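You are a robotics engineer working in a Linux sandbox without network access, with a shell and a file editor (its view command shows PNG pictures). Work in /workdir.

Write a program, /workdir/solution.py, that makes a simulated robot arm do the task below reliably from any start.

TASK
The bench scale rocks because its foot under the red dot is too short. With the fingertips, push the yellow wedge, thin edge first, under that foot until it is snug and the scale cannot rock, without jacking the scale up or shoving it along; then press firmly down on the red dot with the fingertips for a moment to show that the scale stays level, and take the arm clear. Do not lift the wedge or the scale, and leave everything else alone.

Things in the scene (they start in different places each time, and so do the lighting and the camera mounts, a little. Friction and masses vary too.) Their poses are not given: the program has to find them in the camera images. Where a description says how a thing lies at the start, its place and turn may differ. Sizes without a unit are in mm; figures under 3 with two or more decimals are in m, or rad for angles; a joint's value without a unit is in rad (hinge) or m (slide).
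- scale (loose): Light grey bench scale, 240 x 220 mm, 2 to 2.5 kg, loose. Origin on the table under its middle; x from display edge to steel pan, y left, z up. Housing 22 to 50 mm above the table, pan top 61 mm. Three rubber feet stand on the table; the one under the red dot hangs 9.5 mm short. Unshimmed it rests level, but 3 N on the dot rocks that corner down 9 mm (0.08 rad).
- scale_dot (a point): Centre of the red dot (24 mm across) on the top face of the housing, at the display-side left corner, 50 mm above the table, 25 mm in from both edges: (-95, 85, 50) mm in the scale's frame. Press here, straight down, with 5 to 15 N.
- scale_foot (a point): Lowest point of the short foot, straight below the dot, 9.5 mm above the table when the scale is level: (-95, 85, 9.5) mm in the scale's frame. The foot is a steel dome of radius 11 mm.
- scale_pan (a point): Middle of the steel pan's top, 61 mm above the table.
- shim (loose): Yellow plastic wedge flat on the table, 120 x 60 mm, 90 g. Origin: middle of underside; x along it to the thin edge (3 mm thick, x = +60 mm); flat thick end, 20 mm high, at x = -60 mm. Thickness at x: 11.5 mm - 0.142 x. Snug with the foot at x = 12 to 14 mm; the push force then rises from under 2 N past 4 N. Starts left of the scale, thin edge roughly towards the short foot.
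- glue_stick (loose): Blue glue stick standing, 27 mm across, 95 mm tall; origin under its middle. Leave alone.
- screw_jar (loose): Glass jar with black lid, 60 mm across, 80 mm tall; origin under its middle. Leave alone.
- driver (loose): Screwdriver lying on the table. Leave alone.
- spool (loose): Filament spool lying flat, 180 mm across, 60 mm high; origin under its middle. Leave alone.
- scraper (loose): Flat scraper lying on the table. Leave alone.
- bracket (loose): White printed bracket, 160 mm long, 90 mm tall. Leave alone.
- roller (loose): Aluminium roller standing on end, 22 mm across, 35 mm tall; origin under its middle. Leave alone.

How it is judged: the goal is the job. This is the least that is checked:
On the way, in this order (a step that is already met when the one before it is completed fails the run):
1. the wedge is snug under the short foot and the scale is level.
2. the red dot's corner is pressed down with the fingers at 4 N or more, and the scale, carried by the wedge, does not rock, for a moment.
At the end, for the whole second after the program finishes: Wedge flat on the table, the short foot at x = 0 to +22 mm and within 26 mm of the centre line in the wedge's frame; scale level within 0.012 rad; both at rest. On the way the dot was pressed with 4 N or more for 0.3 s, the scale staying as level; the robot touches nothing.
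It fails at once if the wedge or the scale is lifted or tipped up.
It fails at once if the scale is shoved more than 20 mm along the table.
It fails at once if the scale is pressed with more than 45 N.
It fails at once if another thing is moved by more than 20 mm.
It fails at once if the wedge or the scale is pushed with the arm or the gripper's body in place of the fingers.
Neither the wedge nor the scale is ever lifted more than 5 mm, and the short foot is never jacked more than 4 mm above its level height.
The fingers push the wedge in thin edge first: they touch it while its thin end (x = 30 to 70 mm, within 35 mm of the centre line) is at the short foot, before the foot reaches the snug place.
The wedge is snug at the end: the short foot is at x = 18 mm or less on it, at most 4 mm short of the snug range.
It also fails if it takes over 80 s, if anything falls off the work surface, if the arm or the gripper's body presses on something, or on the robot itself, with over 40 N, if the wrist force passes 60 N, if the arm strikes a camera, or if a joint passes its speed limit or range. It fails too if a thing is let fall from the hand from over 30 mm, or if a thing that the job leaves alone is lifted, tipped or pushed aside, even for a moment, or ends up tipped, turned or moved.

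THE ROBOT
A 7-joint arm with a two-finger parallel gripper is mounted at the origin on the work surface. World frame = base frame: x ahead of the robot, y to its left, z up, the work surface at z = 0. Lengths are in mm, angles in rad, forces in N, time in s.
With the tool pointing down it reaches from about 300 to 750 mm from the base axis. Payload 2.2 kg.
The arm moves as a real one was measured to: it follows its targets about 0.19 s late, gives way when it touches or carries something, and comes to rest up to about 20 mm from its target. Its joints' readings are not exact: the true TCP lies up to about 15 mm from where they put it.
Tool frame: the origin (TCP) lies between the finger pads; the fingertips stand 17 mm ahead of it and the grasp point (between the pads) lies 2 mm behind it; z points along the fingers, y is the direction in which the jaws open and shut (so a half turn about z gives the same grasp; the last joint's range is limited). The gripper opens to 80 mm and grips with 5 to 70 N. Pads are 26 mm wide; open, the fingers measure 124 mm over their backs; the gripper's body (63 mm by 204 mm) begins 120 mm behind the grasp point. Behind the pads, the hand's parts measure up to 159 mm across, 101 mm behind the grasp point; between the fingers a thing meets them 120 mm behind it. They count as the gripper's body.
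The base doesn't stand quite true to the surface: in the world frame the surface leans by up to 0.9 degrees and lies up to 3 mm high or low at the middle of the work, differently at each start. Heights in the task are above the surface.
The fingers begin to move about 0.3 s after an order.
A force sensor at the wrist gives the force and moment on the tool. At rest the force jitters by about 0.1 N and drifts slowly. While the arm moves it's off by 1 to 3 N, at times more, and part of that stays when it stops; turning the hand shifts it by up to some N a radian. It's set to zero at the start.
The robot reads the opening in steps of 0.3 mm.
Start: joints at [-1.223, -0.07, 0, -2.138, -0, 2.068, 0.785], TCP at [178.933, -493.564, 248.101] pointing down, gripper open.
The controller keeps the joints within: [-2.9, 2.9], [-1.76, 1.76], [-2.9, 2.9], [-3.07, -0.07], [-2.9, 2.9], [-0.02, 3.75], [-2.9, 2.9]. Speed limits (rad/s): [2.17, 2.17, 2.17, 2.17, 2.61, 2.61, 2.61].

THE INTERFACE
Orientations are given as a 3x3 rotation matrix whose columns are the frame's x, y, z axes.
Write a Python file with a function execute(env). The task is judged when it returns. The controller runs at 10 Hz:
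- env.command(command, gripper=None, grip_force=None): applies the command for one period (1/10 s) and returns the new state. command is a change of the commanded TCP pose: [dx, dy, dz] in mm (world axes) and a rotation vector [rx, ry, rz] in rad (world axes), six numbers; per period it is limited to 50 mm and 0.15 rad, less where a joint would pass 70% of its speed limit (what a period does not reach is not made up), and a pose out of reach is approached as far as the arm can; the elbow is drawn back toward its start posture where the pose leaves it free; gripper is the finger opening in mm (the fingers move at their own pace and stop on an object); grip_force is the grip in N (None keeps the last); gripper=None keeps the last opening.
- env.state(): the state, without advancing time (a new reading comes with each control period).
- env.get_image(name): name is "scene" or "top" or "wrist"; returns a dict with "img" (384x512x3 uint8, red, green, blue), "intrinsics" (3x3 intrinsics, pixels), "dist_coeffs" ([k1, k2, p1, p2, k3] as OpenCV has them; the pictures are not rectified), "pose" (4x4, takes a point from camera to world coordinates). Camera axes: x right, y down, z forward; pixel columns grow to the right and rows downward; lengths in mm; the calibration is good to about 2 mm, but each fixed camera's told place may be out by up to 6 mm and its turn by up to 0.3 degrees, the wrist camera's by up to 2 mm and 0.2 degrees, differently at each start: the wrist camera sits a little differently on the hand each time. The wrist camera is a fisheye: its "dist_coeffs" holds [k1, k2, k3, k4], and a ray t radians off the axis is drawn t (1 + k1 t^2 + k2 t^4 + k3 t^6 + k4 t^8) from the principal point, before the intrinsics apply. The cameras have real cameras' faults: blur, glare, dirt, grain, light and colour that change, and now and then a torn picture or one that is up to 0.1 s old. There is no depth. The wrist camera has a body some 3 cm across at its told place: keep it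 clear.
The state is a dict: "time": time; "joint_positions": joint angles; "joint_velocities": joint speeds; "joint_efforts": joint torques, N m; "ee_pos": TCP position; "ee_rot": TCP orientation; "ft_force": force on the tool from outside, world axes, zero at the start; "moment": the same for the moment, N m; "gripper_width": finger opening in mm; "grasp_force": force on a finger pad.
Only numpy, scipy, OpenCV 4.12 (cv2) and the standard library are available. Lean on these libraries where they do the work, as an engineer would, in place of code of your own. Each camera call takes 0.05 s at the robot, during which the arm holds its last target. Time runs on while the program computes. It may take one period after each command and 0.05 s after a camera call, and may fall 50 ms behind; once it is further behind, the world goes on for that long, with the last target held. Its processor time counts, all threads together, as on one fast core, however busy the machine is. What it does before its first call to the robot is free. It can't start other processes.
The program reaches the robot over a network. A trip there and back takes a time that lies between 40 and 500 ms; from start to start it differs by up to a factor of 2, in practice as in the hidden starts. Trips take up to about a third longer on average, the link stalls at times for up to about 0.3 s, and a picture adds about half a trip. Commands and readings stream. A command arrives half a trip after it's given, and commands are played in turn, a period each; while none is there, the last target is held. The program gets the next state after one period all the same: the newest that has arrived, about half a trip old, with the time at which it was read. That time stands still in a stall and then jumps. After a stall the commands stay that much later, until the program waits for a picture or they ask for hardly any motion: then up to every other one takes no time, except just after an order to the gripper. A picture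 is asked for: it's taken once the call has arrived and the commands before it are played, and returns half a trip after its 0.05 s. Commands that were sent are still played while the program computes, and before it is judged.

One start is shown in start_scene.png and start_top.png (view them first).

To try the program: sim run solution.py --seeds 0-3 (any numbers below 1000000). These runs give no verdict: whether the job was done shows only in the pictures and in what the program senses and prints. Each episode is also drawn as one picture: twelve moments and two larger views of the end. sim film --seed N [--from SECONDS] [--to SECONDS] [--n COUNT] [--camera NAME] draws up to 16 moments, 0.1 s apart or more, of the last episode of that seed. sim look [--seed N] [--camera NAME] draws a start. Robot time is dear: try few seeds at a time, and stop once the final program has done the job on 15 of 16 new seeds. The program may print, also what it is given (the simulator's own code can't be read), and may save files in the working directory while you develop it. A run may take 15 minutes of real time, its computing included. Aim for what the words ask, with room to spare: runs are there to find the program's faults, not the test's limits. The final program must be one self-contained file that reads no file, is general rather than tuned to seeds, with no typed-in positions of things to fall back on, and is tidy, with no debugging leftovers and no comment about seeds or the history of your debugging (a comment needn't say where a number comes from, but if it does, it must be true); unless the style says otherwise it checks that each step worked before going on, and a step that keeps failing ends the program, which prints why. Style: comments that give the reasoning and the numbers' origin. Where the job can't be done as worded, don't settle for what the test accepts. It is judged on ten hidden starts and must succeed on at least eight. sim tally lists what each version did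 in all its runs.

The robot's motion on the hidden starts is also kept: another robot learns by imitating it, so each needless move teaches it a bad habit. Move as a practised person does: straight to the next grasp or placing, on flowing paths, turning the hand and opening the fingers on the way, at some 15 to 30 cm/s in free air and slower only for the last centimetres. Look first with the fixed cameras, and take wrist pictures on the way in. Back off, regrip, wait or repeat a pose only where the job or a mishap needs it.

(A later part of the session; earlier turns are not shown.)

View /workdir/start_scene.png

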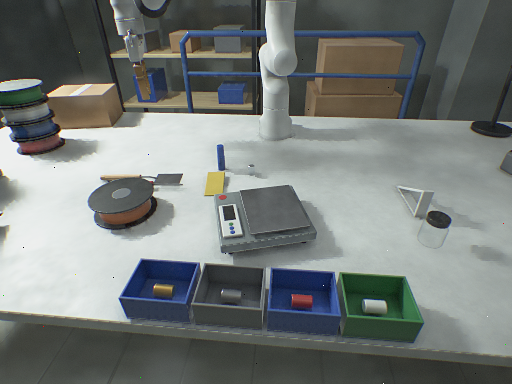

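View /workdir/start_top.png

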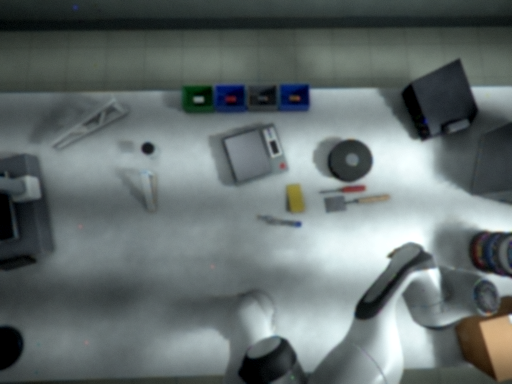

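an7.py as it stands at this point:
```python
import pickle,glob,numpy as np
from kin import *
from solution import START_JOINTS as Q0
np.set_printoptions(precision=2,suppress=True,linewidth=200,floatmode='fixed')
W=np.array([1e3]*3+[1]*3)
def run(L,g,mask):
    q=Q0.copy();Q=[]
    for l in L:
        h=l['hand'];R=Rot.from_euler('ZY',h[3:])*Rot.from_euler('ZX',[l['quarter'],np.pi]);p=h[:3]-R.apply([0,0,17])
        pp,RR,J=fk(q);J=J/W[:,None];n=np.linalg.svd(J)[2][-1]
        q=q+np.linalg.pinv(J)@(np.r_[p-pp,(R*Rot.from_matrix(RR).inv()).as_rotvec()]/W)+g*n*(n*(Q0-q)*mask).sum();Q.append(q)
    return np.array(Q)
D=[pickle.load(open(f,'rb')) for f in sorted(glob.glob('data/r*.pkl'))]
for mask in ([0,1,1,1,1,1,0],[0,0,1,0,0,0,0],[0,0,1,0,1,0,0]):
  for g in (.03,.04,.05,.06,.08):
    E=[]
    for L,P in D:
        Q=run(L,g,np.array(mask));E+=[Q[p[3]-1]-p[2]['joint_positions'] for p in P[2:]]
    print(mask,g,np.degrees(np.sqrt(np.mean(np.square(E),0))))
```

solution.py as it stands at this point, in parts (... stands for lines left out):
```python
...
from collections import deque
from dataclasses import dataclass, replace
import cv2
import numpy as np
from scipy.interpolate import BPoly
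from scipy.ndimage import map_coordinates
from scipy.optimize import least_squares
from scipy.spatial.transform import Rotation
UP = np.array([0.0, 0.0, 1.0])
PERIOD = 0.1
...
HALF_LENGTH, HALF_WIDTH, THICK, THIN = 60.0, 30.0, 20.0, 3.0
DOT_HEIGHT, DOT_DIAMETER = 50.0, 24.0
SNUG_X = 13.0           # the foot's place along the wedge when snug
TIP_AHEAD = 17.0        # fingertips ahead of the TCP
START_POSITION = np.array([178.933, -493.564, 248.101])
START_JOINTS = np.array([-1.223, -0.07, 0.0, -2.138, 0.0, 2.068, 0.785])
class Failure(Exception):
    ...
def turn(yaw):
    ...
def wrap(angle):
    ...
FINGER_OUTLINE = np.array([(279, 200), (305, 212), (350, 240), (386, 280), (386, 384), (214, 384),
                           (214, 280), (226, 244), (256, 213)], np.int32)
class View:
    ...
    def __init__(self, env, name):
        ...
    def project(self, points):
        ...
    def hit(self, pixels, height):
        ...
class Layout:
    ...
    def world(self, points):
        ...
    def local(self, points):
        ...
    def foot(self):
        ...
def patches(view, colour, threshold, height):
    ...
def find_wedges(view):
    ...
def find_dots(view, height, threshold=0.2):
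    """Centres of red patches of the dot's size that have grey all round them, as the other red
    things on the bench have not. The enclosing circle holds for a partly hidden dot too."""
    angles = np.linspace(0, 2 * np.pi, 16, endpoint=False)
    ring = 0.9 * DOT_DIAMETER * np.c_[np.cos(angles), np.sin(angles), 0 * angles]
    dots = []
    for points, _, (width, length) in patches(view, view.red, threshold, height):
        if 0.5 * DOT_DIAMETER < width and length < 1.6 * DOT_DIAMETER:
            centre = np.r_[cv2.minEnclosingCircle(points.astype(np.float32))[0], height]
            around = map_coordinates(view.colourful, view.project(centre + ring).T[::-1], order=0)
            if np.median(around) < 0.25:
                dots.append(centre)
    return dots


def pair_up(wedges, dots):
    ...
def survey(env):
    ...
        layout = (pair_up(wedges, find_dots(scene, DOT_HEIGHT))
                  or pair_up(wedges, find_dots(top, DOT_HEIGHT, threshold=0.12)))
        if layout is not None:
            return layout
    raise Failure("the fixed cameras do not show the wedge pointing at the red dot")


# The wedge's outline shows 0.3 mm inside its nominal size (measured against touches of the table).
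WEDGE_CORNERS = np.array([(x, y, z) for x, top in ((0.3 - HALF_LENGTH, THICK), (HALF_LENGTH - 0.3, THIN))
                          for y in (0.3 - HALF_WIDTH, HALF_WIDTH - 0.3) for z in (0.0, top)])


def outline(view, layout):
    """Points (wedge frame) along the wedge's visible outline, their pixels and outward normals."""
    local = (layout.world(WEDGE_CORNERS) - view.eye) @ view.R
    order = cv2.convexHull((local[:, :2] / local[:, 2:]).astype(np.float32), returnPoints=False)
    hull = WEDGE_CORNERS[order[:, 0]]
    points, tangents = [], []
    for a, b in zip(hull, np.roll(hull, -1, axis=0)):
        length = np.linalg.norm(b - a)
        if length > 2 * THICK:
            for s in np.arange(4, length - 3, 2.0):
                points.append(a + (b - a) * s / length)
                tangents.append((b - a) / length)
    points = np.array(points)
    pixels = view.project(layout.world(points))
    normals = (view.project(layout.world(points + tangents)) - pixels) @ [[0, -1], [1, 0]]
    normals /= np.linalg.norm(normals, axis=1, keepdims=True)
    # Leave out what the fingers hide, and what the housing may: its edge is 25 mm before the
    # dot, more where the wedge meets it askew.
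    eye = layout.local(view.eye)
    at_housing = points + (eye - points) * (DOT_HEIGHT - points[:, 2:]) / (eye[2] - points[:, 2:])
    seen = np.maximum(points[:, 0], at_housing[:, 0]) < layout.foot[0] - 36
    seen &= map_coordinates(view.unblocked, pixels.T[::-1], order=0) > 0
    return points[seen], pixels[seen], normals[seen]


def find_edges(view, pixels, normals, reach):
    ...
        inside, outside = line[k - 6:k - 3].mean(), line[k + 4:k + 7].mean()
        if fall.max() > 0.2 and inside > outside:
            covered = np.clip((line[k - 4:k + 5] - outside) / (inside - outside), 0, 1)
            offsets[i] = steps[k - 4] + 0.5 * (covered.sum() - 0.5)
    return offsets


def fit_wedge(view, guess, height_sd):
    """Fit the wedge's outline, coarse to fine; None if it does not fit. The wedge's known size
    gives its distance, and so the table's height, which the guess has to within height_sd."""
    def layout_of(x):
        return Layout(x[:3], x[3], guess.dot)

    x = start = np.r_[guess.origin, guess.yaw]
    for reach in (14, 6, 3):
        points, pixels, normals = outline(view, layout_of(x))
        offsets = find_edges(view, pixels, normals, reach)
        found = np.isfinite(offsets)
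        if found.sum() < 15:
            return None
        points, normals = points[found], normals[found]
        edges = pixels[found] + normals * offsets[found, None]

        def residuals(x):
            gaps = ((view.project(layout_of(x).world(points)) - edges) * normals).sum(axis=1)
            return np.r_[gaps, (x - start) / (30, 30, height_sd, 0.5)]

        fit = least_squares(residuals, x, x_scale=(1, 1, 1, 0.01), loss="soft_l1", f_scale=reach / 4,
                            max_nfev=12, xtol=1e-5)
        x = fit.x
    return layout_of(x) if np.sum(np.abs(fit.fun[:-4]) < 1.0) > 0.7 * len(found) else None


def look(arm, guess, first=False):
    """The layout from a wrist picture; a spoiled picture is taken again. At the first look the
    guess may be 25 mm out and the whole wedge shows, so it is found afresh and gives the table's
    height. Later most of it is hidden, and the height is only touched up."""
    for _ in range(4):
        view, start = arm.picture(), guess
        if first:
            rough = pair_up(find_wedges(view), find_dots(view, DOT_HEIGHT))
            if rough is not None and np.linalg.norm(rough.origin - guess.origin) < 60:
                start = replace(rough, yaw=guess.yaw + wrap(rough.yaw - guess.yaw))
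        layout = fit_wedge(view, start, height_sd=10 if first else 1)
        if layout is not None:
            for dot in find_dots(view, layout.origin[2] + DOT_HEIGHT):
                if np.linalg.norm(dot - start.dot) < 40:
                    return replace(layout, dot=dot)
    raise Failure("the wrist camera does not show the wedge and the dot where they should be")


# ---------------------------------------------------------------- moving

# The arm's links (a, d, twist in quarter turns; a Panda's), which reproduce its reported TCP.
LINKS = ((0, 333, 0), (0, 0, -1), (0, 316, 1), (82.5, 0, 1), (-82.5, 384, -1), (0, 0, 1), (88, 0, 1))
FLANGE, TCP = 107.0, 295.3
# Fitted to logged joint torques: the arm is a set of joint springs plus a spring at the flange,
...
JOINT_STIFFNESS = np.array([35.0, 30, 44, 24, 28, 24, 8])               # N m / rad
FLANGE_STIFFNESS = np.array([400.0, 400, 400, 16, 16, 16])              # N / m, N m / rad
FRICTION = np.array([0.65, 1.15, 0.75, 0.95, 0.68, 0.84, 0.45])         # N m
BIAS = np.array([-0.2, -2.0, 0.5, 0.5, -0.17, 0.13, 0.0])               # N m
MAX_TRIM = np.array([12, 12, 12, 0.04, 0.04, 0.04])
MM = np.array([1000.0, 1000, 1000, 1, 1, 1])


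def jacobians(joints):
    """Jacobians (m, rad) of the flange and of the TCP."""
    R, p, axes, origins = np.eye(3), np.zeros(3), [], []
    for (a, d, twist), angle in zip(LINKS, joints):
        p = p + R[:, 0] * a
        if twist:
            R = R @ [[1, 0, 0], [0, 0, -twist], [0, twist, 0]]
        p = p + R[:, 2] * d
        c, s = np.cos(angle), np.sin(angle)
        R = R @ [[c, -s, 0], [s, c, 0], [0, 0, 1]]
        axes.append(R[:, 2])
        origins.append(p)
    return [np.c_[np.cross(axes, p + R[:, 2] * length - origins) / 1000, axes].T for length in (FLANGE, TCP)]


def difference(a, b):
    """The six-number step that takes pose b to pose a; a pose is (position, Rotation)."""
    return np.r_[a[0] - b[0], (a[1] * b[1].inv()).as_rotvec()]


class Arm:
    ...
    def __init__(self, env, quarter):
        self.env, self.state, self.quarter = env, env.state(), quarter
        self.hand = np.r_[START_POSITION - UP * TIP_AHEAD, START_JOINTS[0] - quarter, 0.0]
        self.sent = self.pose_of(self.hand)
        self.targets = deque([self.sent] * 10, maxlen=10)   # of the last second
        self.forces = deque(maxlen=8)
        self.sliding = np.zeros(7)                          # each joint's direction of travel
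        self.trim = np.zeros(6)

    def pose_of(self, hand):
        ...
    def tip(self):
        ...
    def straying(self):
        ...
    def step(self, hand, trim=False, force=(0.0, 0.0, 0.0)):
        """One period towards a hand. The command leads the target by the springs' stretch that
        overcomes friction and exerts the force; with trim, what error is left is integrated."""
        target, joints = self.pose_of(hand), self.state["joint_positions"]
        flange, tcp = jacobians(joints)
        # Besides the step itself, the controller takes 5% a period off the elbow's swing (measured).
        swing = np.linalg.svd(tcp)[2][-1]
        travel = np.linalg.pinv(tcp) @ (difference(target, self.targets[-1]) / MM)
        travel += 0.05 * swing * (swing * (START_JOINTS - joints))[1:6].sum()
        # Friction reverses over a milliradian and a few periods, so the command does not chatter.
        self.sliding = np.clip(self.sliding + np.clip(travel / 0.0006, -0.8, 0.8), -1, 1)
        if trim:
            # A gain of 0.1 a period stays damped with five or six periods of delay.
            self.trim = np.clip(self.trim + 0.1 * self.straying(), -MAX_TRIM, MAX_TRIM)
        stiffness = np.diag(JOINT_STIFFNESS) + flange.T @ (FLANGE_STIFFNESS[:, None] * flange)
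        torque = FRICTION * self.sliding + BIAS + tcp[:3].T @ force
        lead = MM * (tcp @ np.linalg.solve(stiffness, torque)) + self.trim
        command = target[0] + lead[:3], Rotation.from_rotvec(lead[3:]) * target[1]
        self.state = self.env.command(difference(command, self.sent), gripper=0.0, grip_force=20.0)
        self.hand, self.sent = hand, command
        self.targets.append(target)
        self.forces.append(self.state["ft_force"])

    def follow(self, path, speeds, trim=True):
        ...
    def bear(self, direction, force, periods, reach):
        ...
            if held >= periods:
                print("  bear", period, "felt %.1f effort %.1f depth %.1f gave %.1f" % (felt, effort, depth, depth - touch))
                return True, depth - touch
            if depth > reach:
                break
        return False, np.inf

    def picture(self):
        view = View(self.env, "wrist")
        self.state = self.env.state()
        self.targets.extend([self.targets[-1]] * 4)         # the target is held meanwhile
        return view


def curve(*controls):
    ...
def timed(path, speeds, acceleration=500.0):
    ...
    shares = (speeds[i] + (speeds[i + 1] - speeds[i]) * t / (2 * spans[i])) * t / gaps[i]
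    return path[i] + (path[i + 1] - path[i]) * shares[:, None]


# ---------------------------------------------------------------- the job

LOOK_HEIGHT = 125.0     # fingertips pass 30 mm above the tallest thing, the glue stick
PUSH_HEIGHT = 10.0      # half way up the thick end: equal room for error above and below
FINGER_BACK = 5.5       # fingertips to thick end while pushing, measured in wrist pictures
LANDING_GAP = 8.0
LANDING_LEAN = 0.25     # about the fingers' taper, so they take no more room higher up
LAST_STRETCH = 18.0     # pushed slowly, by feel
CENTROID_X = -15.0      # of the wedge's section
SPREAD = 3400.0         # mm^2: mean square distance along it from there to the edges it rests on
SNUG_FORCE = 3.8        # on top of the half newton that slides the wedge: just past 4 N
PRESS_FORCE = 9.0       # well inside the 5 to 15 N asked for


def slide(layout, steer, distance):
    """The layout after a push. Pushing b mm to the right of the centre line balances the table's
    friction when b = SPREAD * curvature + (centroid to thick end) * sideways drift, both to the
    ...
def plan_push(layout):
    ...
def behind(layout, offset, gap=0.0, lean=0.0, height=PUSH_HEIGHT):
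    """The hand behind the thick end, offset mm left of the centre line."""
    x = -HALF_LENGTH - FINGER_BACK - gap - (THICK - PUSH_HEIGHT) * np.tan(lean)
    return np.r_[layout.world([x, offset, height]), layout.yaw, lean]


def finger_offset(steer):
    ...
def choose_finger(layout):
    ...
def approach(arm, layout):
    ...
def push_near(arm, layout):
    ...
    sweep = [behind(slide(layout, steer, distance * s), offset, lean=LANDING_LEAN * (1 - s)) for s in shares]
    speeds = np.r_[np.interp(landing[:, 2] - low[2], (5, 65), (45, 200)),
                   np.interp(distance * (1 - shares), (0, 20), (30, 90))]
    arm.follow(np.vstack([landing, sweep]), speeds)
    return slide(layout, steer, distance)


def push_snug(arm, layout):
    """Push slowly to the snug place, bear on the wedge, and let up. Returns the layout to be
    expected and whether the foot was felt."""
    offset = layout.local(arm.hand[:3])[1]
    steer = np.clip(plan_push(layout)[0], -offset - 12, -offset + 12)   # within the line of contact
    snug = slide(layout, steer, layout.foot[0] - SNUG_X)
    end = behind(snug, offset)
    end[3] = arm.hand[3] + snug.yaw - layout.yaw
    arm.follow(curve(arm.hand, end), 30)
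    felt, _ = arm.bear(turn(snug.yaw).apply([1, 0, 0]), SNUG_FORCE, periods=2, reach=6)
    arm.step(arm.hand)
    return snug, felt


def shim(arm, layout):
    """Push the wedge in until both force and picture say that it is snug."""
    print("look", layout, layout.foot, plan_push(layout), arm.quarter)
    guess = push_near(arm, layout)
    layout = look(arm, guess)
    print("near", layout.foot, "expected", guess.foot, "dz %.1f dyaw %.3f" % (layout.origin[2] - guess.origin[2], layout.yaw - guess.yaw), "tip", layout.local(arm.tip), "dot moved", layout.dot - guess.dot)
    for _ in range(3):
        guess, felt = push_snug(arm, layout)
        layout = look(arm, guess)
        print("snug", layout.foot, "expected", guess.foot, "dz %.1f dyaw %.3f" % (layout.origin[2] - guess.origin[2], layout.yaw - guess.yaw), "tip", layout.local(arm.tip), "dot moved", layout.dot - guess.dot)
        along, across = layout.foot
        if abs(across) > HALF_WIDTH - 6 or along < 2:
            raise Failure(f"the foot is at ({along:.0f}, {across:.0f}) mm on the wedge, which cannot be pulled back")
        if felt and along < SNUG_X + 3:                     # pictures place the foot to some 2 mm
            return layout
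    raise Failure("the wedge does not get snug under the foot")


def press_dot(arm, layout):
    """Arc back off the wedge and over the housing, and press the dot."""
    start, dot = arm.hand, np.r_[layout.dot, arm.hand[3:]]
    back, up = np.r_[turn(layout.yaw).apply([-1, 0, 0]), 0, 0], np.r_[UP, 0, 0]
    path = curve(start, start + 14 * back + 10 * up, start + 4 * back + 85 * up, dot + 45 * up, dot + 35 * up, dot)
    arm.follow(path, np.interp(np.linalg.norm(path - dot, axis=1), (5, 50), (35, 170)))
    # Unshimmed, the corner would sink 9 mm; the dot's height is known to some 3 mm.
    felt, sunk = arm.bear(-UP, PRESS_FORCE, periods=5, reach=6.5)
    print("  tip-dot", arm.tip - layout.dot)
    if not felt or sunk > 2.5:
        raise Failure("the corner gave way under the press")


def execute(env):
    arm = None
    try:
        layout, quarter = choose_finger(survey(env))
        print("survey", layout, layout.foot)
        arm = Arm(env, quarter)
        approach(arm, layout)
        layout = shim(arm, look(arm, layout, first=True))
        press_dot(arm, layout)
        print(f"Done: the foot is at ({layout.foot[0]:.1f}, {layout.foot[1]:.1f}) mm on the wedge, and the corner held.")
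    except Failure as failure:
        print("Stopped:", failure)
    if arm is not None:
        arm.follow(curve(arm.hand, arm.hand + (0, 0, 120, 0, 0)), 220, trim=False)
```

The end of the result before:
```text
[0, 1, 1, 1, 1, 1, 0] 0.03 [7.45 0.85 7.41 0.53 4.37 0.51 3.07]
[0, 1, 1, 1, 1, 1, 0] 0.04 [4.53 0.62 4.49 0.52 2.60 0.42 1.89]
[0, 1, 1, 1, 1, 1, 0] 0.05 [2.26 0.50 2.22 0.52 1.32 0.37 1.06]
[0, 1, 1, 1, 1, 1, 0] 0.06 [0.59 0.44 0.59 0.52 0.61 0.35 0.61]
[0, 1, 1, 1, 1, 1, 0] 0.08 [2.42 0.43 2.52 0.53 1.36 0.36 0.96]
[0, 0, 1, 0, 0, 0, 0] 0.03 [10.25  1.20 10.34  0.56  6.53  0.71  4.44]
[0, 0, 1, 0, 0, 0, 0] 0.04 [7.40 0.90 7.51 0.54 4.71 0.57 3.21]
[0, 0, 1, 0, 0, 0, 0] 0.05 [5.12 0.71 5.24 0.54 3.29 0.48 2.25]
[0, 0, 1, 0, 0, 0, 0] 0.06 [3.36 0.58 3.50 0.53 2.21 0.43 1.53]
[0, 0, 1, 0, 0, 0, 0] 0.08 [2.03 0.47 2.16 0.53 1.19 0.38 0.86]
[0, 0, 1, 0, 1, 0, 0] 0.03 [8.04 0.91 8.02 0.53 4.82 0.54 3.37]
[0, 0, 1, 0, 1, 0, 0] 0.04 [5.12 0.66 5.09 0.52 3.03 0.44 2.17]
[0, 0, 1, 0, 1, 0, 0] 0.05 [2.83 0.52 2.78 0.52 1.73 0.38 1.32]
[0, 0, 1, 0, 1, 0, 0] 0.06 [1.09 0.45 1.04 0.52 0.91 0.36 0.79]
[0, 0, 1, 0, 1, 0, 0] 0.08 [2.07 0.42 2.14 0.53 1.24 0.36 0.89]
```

```bash
cd /workdir; python3 - <<'E'
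s=open('solution.py').read()
def sub(a,b,new):
    global s
    i=s.index(a);j=s.index(b,i) if b else len(s);s=s[:i]+new+s[j:]
def rep(a,b):
    global s
    assert a in s,a
    s=s.replace(a,b)
rep("np.median(around) < 0.25","np.percentile(around, 35) < 0.25")
sub("# The wedge's outline shows","\n\ndef outline",'''# The wedge's outline shows 0.2 mm inside its nominal size (found by comparing heights with touches).
WEDGE_CORNERS = np.array([(x, y, z) for x, top in ((0.2 - HALF_LENGTH, THICK), (HALF_LENGTH - 0.2, THIN))
                          for y in (0.2 - HALF_WIDTH, HALF_WIDTH - 0.2) for z in (0.0, top)])
''')
sub('def look(','# ------','''def look(arm, guess, first=False):
    """The layout from a wrist picture, or None; a spoiled picture is taken again. At the first
    look the guess may be 25 mm out and the whole wedge shows, so it is found afresh and gives the
    table's height. Later much of it is hidden, and the height is only touched up."""
    for _ in range(4 if first else 2):
        view, start = arm.picture(), guess
        if first:
            rough = pair_up(find_wedges(view), find_dots(view, DOT_HEIGHT))
            if rough is not None and np.linalg.norm(rough.origin - guess.origin) < 60:
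                start = replace(rough, yaw=guess.yaw + wrap(rough.yaw - guess.yaw))
        layout = fit_wedge(view, start, height_sd=10 if first else 1)
        if layout is not None:
            for dot in find_dots(view, layout.origin[2] + DOT_HEIGHT):
                if np.linalg.norm(dot - start.dot) < 40:
                    return replace(layout, dot=dot)
    return None


''')
sub('def jacobians','def difference','''def kinematics(joints):
    """The TCP's pose, and the Jacobians (m, rad) of the flange and of the TCP."""
    R, p, axes, origins = np.eye(3), np.zeros(3), [], []
    for (a, d, twist), angle in zip(LINKS, joints):
        p = p + R[:, 0] * a
        if twist:
            R = R @ [[1, 0, 0], [0, 0, -twist], [0, twist, 0]]
        p = p + R[:, 2] * d
        c, s = np.cos(angle), np.sin(angle)
        R = R @ [[c, -s, 0], [s, c, 0], [0, 0, 1]]
        axes.append(R[:, 2])
        origins.append(p)
    flange, tcp = (np.c_[np.cross(axes, p + R[:, 2] * length - origins) / 1000, axes].T
                   for length in (FLANGE, TCP))
    return (p + R[:, 2] * TCP, Rotation.from_matrix(R) * turn(-np.pi / 4)), flange, tcp


''')
rep('''        self.sliding = np.zeros(7) ''','''        self.joints = START_JOINTS                          # for the target; readings come too late
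        self.sliding = np.zeros(7) ''')
sub("        target, joints = self.pose_of","        # Friction reverses",'''        target = self.pose_of(hand)
        pose, flange, tcp = kinematics(self.joints)
        # Besides the step itself, the controller takes 6% a period off the elbow's swing (measured).
        swing = np.linalg.svd(tcp)[2][-1]
        travel = np.linalg.pinv(tcp) @ (difference(target, pose) / MM)
        travel += 0.06 * swing * (swing * (START_JOINTS - self.joints))[1:6].sum()
        self.joints = self.joints + travel
''')
sub("    def bear","    def picture",'''    def bear(self, direction, force, periods):
        """Bear on what the fingers have just come to, until the force has been felt for some
        periods. The force is fed forward and then raised by only 0.25 N a period, so late
        readings overshoot it by 1 to 2 N at most. Returns how far the fingers went on after the
        first 1.5 N and how far past their target they are; None if they meet nothing firm."""
        zero = np.median(self.forces, axis=0)               # readings from just before the touch
        effort, held, touch = 0.0, 0, None
        for period in range(35):
            effort += force / 4 if period < 4 else 0.25 * (held == 0)
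            self.step(self.hand, force=direction * effort)
            felt, depth = (zero - self.forces[-1]) @ direction, (self.tip - self.hand[:3]) @ direction
            if touch is None and felt > 1.5:
                touch = depth
            held = held + 1 if felt > (0.85 * force if held else force) else 0
            if held >= periods:
                print("  bear", period, "felt %.1f effort %.1f depth %.1f gave %.1f" % (felt, effort, depth, depth - touch))
                return depth - touch, depth
            if depth > 12:
                break
        return None

''')
sub("PUSH_HEIGHT =","FINGER_BACK","PUSH_HEIGHT = 8.0       # below half way up the thick end: better to graze the table than ride over\n")
rep("LAST_STRETCH = 18.0     # pushed slowly, by feel","LAST_STRETCH = 24.0     # enough to steer out the 10 mm that the long push may be off")
sub("SNUG_FORCE","\n\ndef slide","""SNUG_FORCE = 2.7        # with the wedge's sliding friction and the overshoot, just past 4 N
PRESS_FORCE = 7.5       # with the overshoot, near the middle of the 5 to 15 N asked for
""")
sub("def push_snug",None,'''def push_snug(arm, layout):
    """Push slowly to the snug place and bear on the wedge. Returns the layout to be expected
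    and whether the foot was felt."""
    offset = layout.local(arm.hand[:3])[1]
    steer = np.clip(plan_push(layout)[0], -offset - 12, -offset + 12)   # within the line of contact
    snug = slide(layout, steer, layout.foot[0] - SNUG_X)
    end = behind(snug, offset)
    end[3] = arm.hand[3] + snug.yaw - layout.yaw
    path = curve(arm.hand, end)
    arm.follow(path, np.interp(np.linalg.norm(path - end, axis=1), (4, 16), (25, 50)))
    return snug, arm.bear(turn(snug.yaw).apply([1, 0, 0]), SNUG_FORCE, periods=2) is not None


def hop(layout, low, high):
    """The arc from a hand behind the wedge, back off it and over the housing, to a high hand."""
    back, up = np.r_[turn(layout.yaw).apply([-1, 0, 0]), 0, 0], np.r_[UP, 0, 0]
    return curve(low, low + 12 * back + 10 * up, low + 4 * back + 80 * up, high + 12 * up, high)


def go_over_dot(arm, layout):
    """Stop 25 mm above the dot, where the camera sees the whole thick end, which the fingers
    hide while they push, and 5 mm away from the camera, so that they do not hide the dot."""
    above = np.r_[layout.dot + turn(arm.hand[3] + arm.quarter).apply([-5, 0, 25]), arm.hand[3:]]
    path = hop(layout, arm.hand, above)
    arm.follow(path, np.interp(np.linalg.norm(path - above, axis=1), (0, 30), (40, 180)))


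def press_dot(arm, layout):
    """Press the dot. Returns whether the corner held: unshimmed it would sink 9 mm, and the dot's
    height is known to some 4 mm."""
    dot = np.r_[layout.dot, arm.hand[3:]]
    path = curve(arm.hand, dot + (0, 0, 15, 0, 0), dot)
    arm.follow(path, np.interp(path[:, 2] - dot[2], (4, 20), (30, 80)))
    result = arm.bear(-UP, PRESS_FORCE, periods=5)
    print("  tip-dot", arm.tip - layout.dot)
    return result is not None and result[0] < 2.5 and result[1] < 7


def look_again(arm, expected):
    """Once the push has begun, the forces can do the checking if the pictures are no good."""
    layout = look(arm, expected)
    if layout is None:
        print("The wrist picture is unclear; going on by feel.")
    else:
        print("look", layout.foot, "expected", expected.foot, "dz %.1f dyaw %.3f" % (layout.origin[2] - expected.origin[2], layout.yaw - expected.yaw), "tip", layout.local(arm.tip), "dot moved", layout.dot - expected.dot)
    return layout or expected


def shim_and_test(arm, rough):
    approach(arm, rough)
    layout = look(arm, rough, first=True)
    if layout is None:
        raise Failure("the wrist camera does not show the wedge and the dot where they should be")
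    print("first", layout, layout.foot, plan_push(layout), arm.quarter)
    layout = look_again(arm, push_near(arm, layout))
    for attempt in range(3):
        if attempt:
            low = behind(layout, finger_offset(plan_push(layout)[0]), LANDING_GAP)
            arm.follow(hop(layout, low, arm.hand)[::-1], 120)
        layout, felt = push_snug(arm, layout)
        go_over_dot(arm, layout)
        layout = look_again(arm, layout)
        along, across = layout.foot
        place = f"the foot is at ({along:.0f}, {across:.0f}) mm on the wedge"
        if along < 20 and abs(across) > HALF_WIDTH - 4 or along < 0:
            raise Failure(place + ", and pushing cannot put that right")
        # Pictures place the foot to some 2 mm, so without the force they must leave no doubt.
        if along < (SNUG_X + 3.5 if felt else SNUG_X - 1) and press_dot(arm, layout):
            print(f"Done: {place}, and the corner held under the press.")
            return
    raise Failure("three pushes did not make the wedge carry the corner; " + place)


def execute(env):
    arm = None
    try:
        rough, quarter = choose_finger(survey(env))
        arm = Arm(env, quarter)
        shim_and_test(arm, rough)
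    except Failure as failure:
        print("Stopped:", failure)
    if arm is not None:
        arm.follow(curve(arm.hand, arm.hand + (0, 0, 120, 0, 0)), 220, trim=False)
''')
open('solution.py','w').write(s)
E
cat > sm.py <<'E'
import pickle,sys,numpy as np,cv2
from scipy.spatial.transform import Rotation as Rot
np.set_printoptions(precision=1,suppress=True,linewidth=200,floatmode='fixed',sign=' ')
rows=[]
for f in sys.argv[1:]:
    L,P=pickle.load(open(f,'rb'));pi=[p[3] for p in P if p[0]=='wrist']
    H=np.array([l['hand'] for l in L]);T=np.array([l['tip'] for l in L]);F=np.array([l['s']['ft_force'] for l in L])
    low=np.flatnonzero(H[:,2]<H[:,2].min()+1.5);a,b=low[0]+7,low[-1]+3
    R=Rot.from_euler('z',-H[low[-1],3]);dz=T[a:b,2]-H[low[0]+1,2]
    dense=np.vstack([np.linspace(H[i,:3],H[i+1,:3],20) for i in range(pi[0],low[-1])]);e=[T[i]-dense[np.argmin(np.linalg.norm(dense-T[i],axis=1))] for i in range(pi[0]+5,b-10)]
    e=R.apply(e);f0=np.median(F[pi[1]-8:pi[1]],0);fx=-R.apply(F-f0)[:,0]
    print(f,'dz %.1f..%.1f'%(dz.min(),dz.max()),'xerr %.1f..%.1f'%(e[:,0].min(),e[:,0].max()),'yerr %.1f'%abs(e[:,1]).max(),'peak push %.1f'%fx[pi[1]:b+2].max(),'Fz in push %.1f'%(F[a:b,2]-F[pi[0],2]).max(),'trim',R.apply(L[low[-1]]['trim'][:3]),'q7 %.1f'%L[-1]['s']['joint_positions'][6],'pic dt %.2f'%(P[1][2]['time']-P[0][2]['time']))
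    w=[p[1]['img'][90:330,:,::-1] for p in P if p[0]=='wrist'];w=[w[0],w[1],w[-1]];rows.append(cv2.convertScaleAbs(np.hstack(w),alpha=150/np.median(w[0])))
cv2.imwrite('v.png',np.vstack(rows))
E
cat > go.sh <<'E'
cat solution.py wrap.txt > dev.py; sim run dev.py --seeds $1 | tee last.log | grep -v "drawn\|printed:" | sed 's/(forces smoothed.*limit)//'; python3 sm.py $(grep -o 'data/r[0-9]*.pkl' last.log)
E
bash go.sh 98,60,49,76
```

View /workdir/v.png

```text
seed 98: ran (16.44 s)
  peaks : {'wrist_N': 9.94, 'joint_speed': 0.25}
    first Layout(origin=array([492.05,  92.56,   6.20]), yaw=-1.532016962606285, dot=array([548.32,  -8.19,  56.20])) [102.86  52.32] [24.18 98.07] 1.5707963267948966
    look [34.93 16.93] expected [36.59  9.85] dz 0.0 dyaw -0.013 tip [-65.88  -8.50   8.19] dot moved [-1.01  2.27  0.00]
      bear 20 felt 3.1 effort 6.7 depth 3.4 gave 1.3
    look [12.33  6.28] expected [13.89  8.91] dz -3.5 dyaw 0.027 tip [ 6.59 -0.37 79.50] dot moved [-0.68 -3.41 -3.50]
      bear 10 felt 9.6 effort 8.2 depth -0.7 gave 0.2
      tip-dot [-1.51  2.39  0.75]
    Done: the foot is at (12, 6) mm on the wedge, and the corner held under the press.
    saved data/r39317.pkl pics 5
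seed 60: ran (16.54 s)
  peaks : {'wrist_N': 11.36, 'joint_speed': 0.29}
    first Layout(origin=array([585.92, 147.44,   4.09]), yaw=-1.558236589660998, dot=array([529.64,  36.23,  54.09])) [110.50 -57.67] [-23.75 107.15] 1.5707963267948966
    look [38.85 -6.98] expected [36.61 -9.68] dz -0.0 dyaw -0.056 tip [-66.16  11.45   9.30] dot moved [ 0.08  0.97 -0.00]
      bear 13 felt 3.2 effort 5.0 depth -1.7 gave 1.3
    look [14.13 -5.07] expected [13.20 -0.05] dz -5.3 dyaw 0.054 tip [10.57 -9.93 81.74] dot moved [-2.12 -2.16 -5.31]
      bear 9 felt 11.2 effort 8.0 depth -4.4 gave 0.4
      tip-dot [-1.66  2.63  4.40]
    Done: the foot is at (14, -5) mm on the wedge, and the corner held under the press.
    saved data/r14888.pkl pics 5
seed 49: ran (16.7 s)
  peaks : {'wrist_N': 9.04, 'joint_speed': 0.34}
    first Layout(origin=array([685.14, 137.79,   5.47]), yaw=-2.4392354062349897, dot=array([592.32, 108.18,  55.47])) [ 89.98 -37.36] [-21.84  81.43] 1.5707963267948966
    The wrist picture is unclear; going on by feel.
      bear 7 felt 3.4 effort 3.5 depth -1.9 gave 1.2
    look [14.66 -3.67] expected [13.33 -0.11] dz -1.0 dyaw -0.003 tip [15.24 -7.97 74.65] dot moved [-1.18  1.27 -1.04]
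      bear 11 felt 9.0 effort 8.5 depth -1.6 gave 0.4
      tip-dot [-1.84 -0.09  1.63]
    Done: the foot is at (15, -4) mm on the wedge, and the corner held under the press.
    saved data/r44688.pkl pics 7
seed 76: ran (15.57 s)
  peaks : {'wrist_N': 9.76, 'joint_speed': 0.26}
    first Layout(origin=array([704.58,  60.36,   5.12]), yaw=2.8776144896382414, dot=array([595.93,  96.27,  55.12])) [114.25  -6.32] [ -2.75 101.37] -1.5707963267948966
    look [43.21  3.78] expected [36.99 -1.12] dz -2.8 dyaw -0.063 tip [-66.11  -0.39  11.16] dot moved [-3.13 -0.10 -2.75]
      bear 6 felt 3.4 effort 3.2 depth -5.1 gave 0.9
    look [15.08  0.02] expected [13.06  0.01] dz 0.0 dyaw 0.027 tip [17.18  3.89 76.83] dot moved [ 2.28 -0.03  0.00]
      bear 10 felt 9.4 effort 8.2 depth -2.0 gave 0.4
      tip-dot [-2.40 -1.66  2.02]
    Done: the foot is at (15, 0) mm on the wedge, and the corner held under the press.
    saved data/r14843.pkl pics 5
4 run
data/r39317.pkl dz -0.0..2.1 xerr -1.3..3.3 yerr 2.9 peak push 3.6 Fz in push 1.0 trim [-2.0 -0.6 -1.8] q7 0.4 pic dt 0.35
data/r14888.pkl dz -1.7..1.4 xerr -0.8..3.9 yerr 3.1 peak push 3.9 Fz in push 1.1 trim [-2.4 -0.7 -0.1] q7 1.2 pic dt 0.42
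data/r44688.pkl dz -1.2..1.1 xerr -0.8..2.6 yerr 3.5 peak push 3.9 Fz in push 1.0 trim [-1.0 -1.1  1.8] q7 2.1 pic dt 0.43
data/r14843.pkl dz 0.3..0.5 xerr -0.2..2.4 yerr 3.2 peak push 4.3 Fz in push 0.9 trim [-1.5  1.4  1.0] q7 -0.4 pic dt 0.34
```

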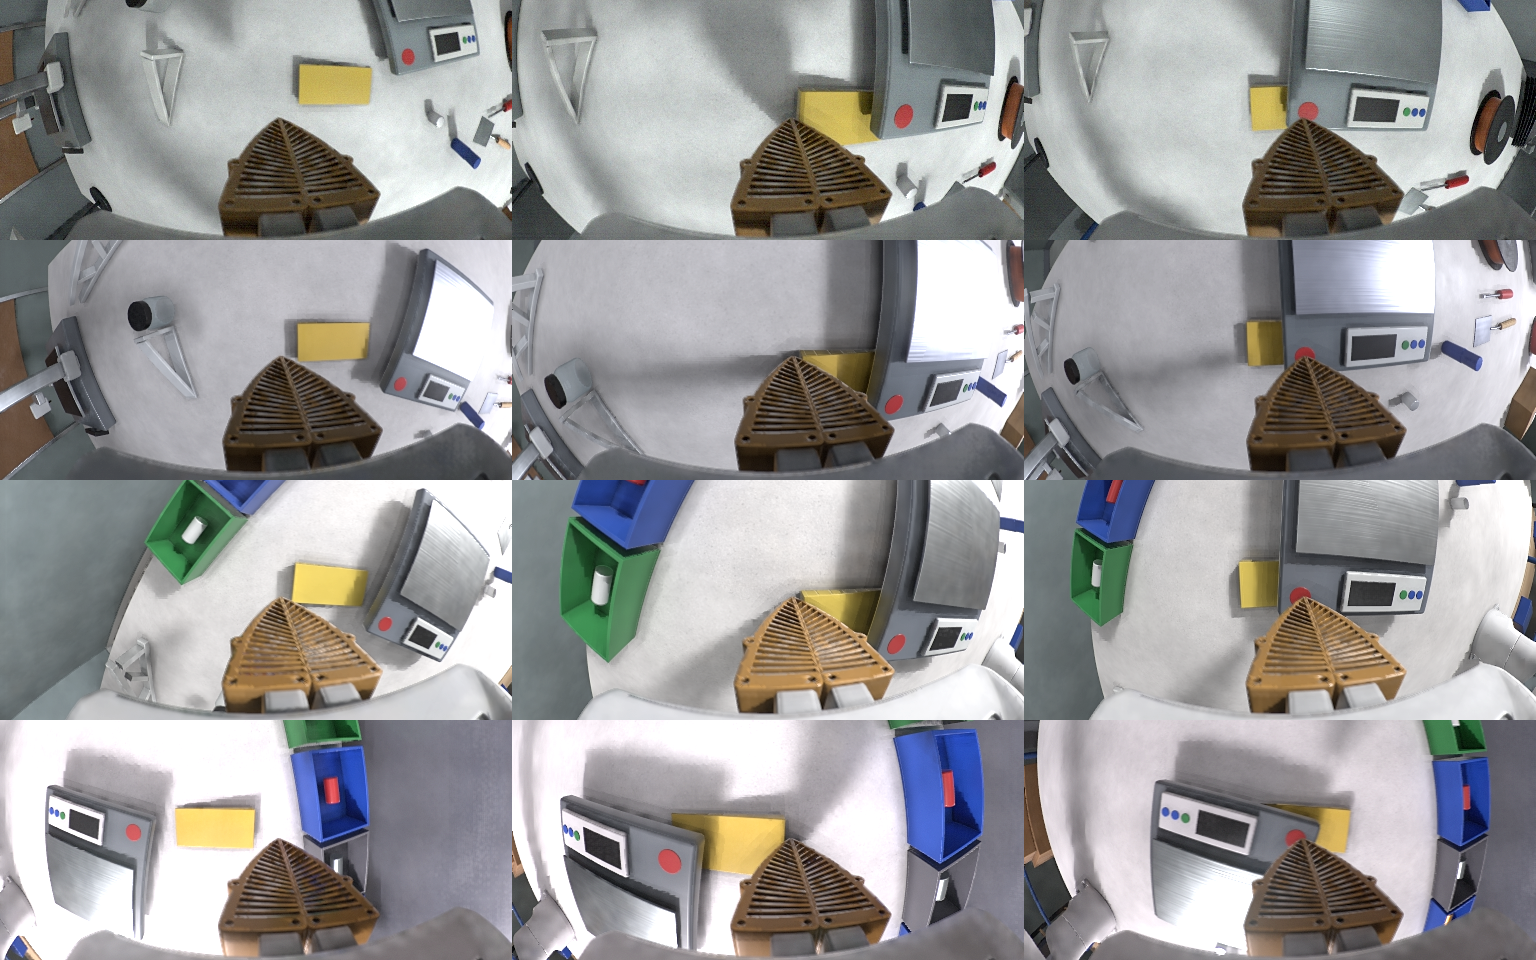

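```bash
cd /workdir; cat > t7.py <<'E'
import pickle,sys,solution
from solution import *
np.set_printoptions(precision=2,suppress=True,linewidth=200,floatmode='fixed')
class E:
    def __init__(s,p):s.p=p
    def get_image(s,n):return s.p
class A:
    def __init__(s,p):s.v=View(E(p),'wrist')
    def picture(s):return s.v
class E2:
    def __init__(s,P):s.P=P
    def get_image(s,n):return s.P[n=='scene'][1]
def replay(f):
    L,P=pickle.load(open(f,'rb'));g,_=choose_finger(survey(E2(P)));w=[p for p in P if p[0]=='wrist']
    l=look(A(w[0][1]),g,True);st,d=plan_push(l);out=[(w[0],l,l)]
    for p in w[1:]:
        ex=slide(l,st,d-(24 if p[3]==w[1][3] else 0));out.append((p,ex,look(A(p[1]),ex)))
    return L,out
if __name__=='__main__':
  rows=[]
  for f in sys.argv[1:]:
    L,out=replay(f);r=[]
    for p,ex,l in (out[1],out[-1]):
        v=A(p[1]).v;print(f,None if l is None else (l.foot,l.origin[2]-ex.origin[2],l.yaw-ex.yaw),ex.foot);l=l or ex
        pts,px,n=outline(v,l);o=find_edges(v,px,n,4);c=v.project(l.world([-35,0,10]))[0].astype(int)
        crop=lambda a:cv2.resize(a[c[1]-40:c[1]+30,c[0]-45:c[0]+45],None,fx=4.5,fy=4.5,interpolation=cv2.INTER_NEAREST)
        im=crop(cv2.convertScaleAbs(p[1]['img'][:,:,::-1],alpha=150/np.median(p[1]['img'])));y=crop(np.dstack([np.clip(v.sharp_yellow*300+30,0,255).astype(np.uint8)]*3))
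        for q,e in zip(px,px+n*o[:,None]):
            cv2.circle(y,tuple(((q-c+(45,40)+.5)*4.5).astype(int)),1,(255,0,0),-1)
            if np.isfinite(e[0]): cv2.circle(y,tuple(((e-c+(45,40)+.5)*4.5).astype(int)),1,(0,0,255),-1)
        r+=[im,y]
    rows.append(np.hstack(r))
  cv2.imwrite('v.png',np.vstack(rows))
E
python3 t7.py data/r{39317,14888,44688,14843}.pkl
```

View /workdir/v.png

```text
data/r39317.pkl (array([34.93, 16.93]), np.float64(0.001297948923704162), np.float64(-0.012847742597301481)) [36.59  9.85]
data/r39317.pkl (array([12.31,  6.32]), np.float64(-3.462064493202355), np.float64(-0.0024549052006004324)) [13.00  0.00]
data/r14888.pkl (array([38.85, -6.98]), np.float64(-0.0002369628189349271), np.float64(-0.056453187010284456)) [36.61 -9.68]
data/r14888.pkl (array([14.12, -5.06]), np.float64(-5.264057138767631), np.float64(0.02163387397769867)) [13.00 -0.00]
data/r44688.pkl None [36.67 -8.90]
data/r44688.pkl (array([14.66, -3.67]), np.float64(-1.0376077869632585), np.float64(-0.0019200995244257335)) [13.00  0.00]
data/r14843.pkl (array([43.21,  3.78]), np.float64(-2.7517387528033215), np.float64(-0.06344034164802848)) [36.99 -1.12]
data/r14843.pkl (array([14.28, -0.71]), np.float64(0.00011370119686837654), np.float64(0.007359309464304076)) [13.00  0.00]
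```

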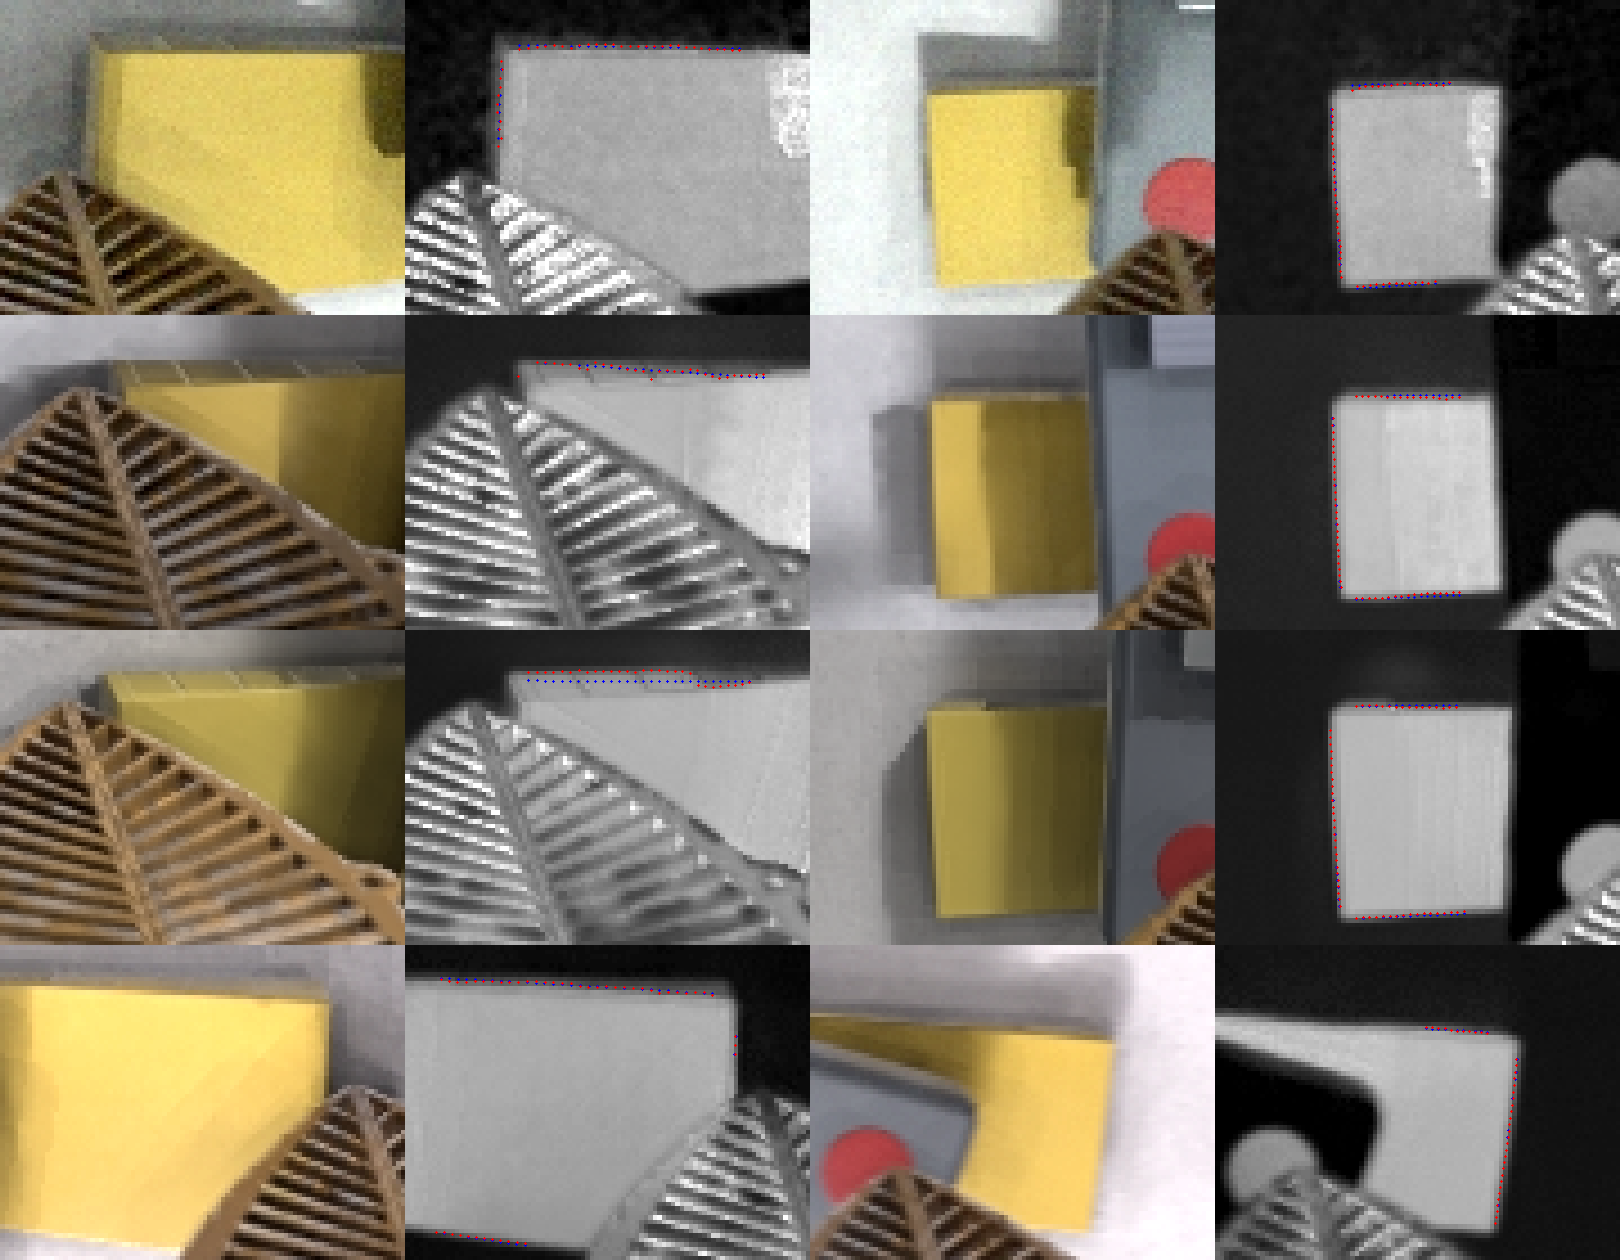

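```bash
cd /workdir; python3 - <<'E'
s=open('solution.py').read()
def sub(a,b,new):
    global s
    i=s.index(a);j=s.index(b,i) if b else len(s);s=s[:i]+new+s[j:]
def rep(a,b):
    global s
    assert a in s,a
    s=s.replace(a,b)
sub("def fit_wedge","def look(",'''def fit_wedge(view, guess, doubt):
    """Fit the wedge's outline, coarse to fine; None if it does not fit. doubt is how far the
    guess may be out in x, y, height and yaw. The wedge's known size gives its distance, and so
    the table's height."""
    def layout_of(x):
        return Layout(x[:3], x[3], guess.dot)

    x = start = np.r_[guess.origin, guess.yaw]
    for reach in (14, 6, 4):
        points, pixels, normals = outline(view, layout_of(x))
        offsets = find_edges(view, pixels, normals, reach)
        found = np.isfinite(offsets)
        if found.sum() < 12:
            return None
        points, pixels, normals = points[found], pixels[found], normals[found]
        edges = pixels + normals * offsets[found, None]
        # A side seen at a grazing angle loses colour, so its edge is as unsure as it is wide.
        tops = np.c_[points[:, :2], np.interp(points[:, 0], (-HALF_LENGTH, HALF_LENGTH), (THICK, THIN))]
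        unsure = 1 + 0.6 * np.abs(((view.project(layout_of(x).world(tops)) - pixels) * normals).sum(axis=1))

        def residuals(x):
            gaps = ((view.project(layout_of(x).world(points)) - edges) * normals).sum(axis=1)
            return np.r_[gaps / unsure, (x - start) / doubt]

        fit = least_squares(residuals, x, x_scale=(1, 1, 1, 0.01), loss="soft_l1", f_scale=reach / 4,
                            max_nfev=12, xtol=1e-5)
        x = fit.x
    return layout_of(x) if np.sum(np.abs(fit.fun[:-4]) < 1.0) > 0.65 * len(found) else None


''')
rep("fit_wedge(view, start, height_sd=10 if first else 1)","fit_wedge(view, start, (30, 30, 10, 0.5) if first else (5, 5, 0.05, 0.02))")
rep("Later much of it is hidden, and the height is only touched up.","Later much of it is hidden: the height is kept, and the push has set the yaw.")
open('solution.py','w').write(s)
E
cat > t8.py <<'E'
from t7 import *
import glob
e=[]
for f in sorted(glob.glob('data/r*.pkl')):
    L,out=replay(f);T=np.array([l['tip'] for l in L]);F=np.array([l['s']['ft_force'][2] for l in L]);i=len(F)-20+np.argmax(F[-20:])
    e.append(T[i,2]-out[0][2].dot[2])
    print(f,'dot err %.1f'%e[-1],[None if l is None else (l.foot,round(l.yaw-ex.yaw,3)) for p,ex,l in out[1:]])
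print(np.mean(e),np.std(e))
E
python3 t8.py | sed 's/np.float64//g;s/array//g'
```

```text
data/r09191.pkl dot err 0.9 [(([35.24, 11.19]), (0.004)), (([12.59,  3.53]), (0.002))]
data/r14843.pkl dot err -0.8 [(([41.61,  2.88]), (-0.048)), (([14.26, -0.56]), (0.005))]
data/r14888.pkl dot err -1.6 [(([35.62, -9.43]), (-0.009)), None]
data/r23876.pkl dot err -0.2 [(([31.26,  1.39]), (0.006)), (([12.40,  1.78]), (-0.0))]
data/r39178.pkl dot err -1.4 [(([37.90,  1.72]), (0.001)), (([10.83, -1.31]), (0.002))]
data/r39317.pkl dot err -2.8 [(([34.88, 16.32]), (-0.003)), (([11.26,  5.62]), (-0.002))]
data/r44688.pkl dot err 0.8 [(([ 38.36, -10.91]), (-0.012)), (([ 38.12, -10.72]), (-0.011)), None, (([14.38, -4.01]), (0.0))]
data/r75203.pkl dot err 1.0 [(([37.17, -6.03]), (-0.007)), (([13.13, -0.97]), (-0.002))]
-0.5004222974391608 1.293698679437965
```

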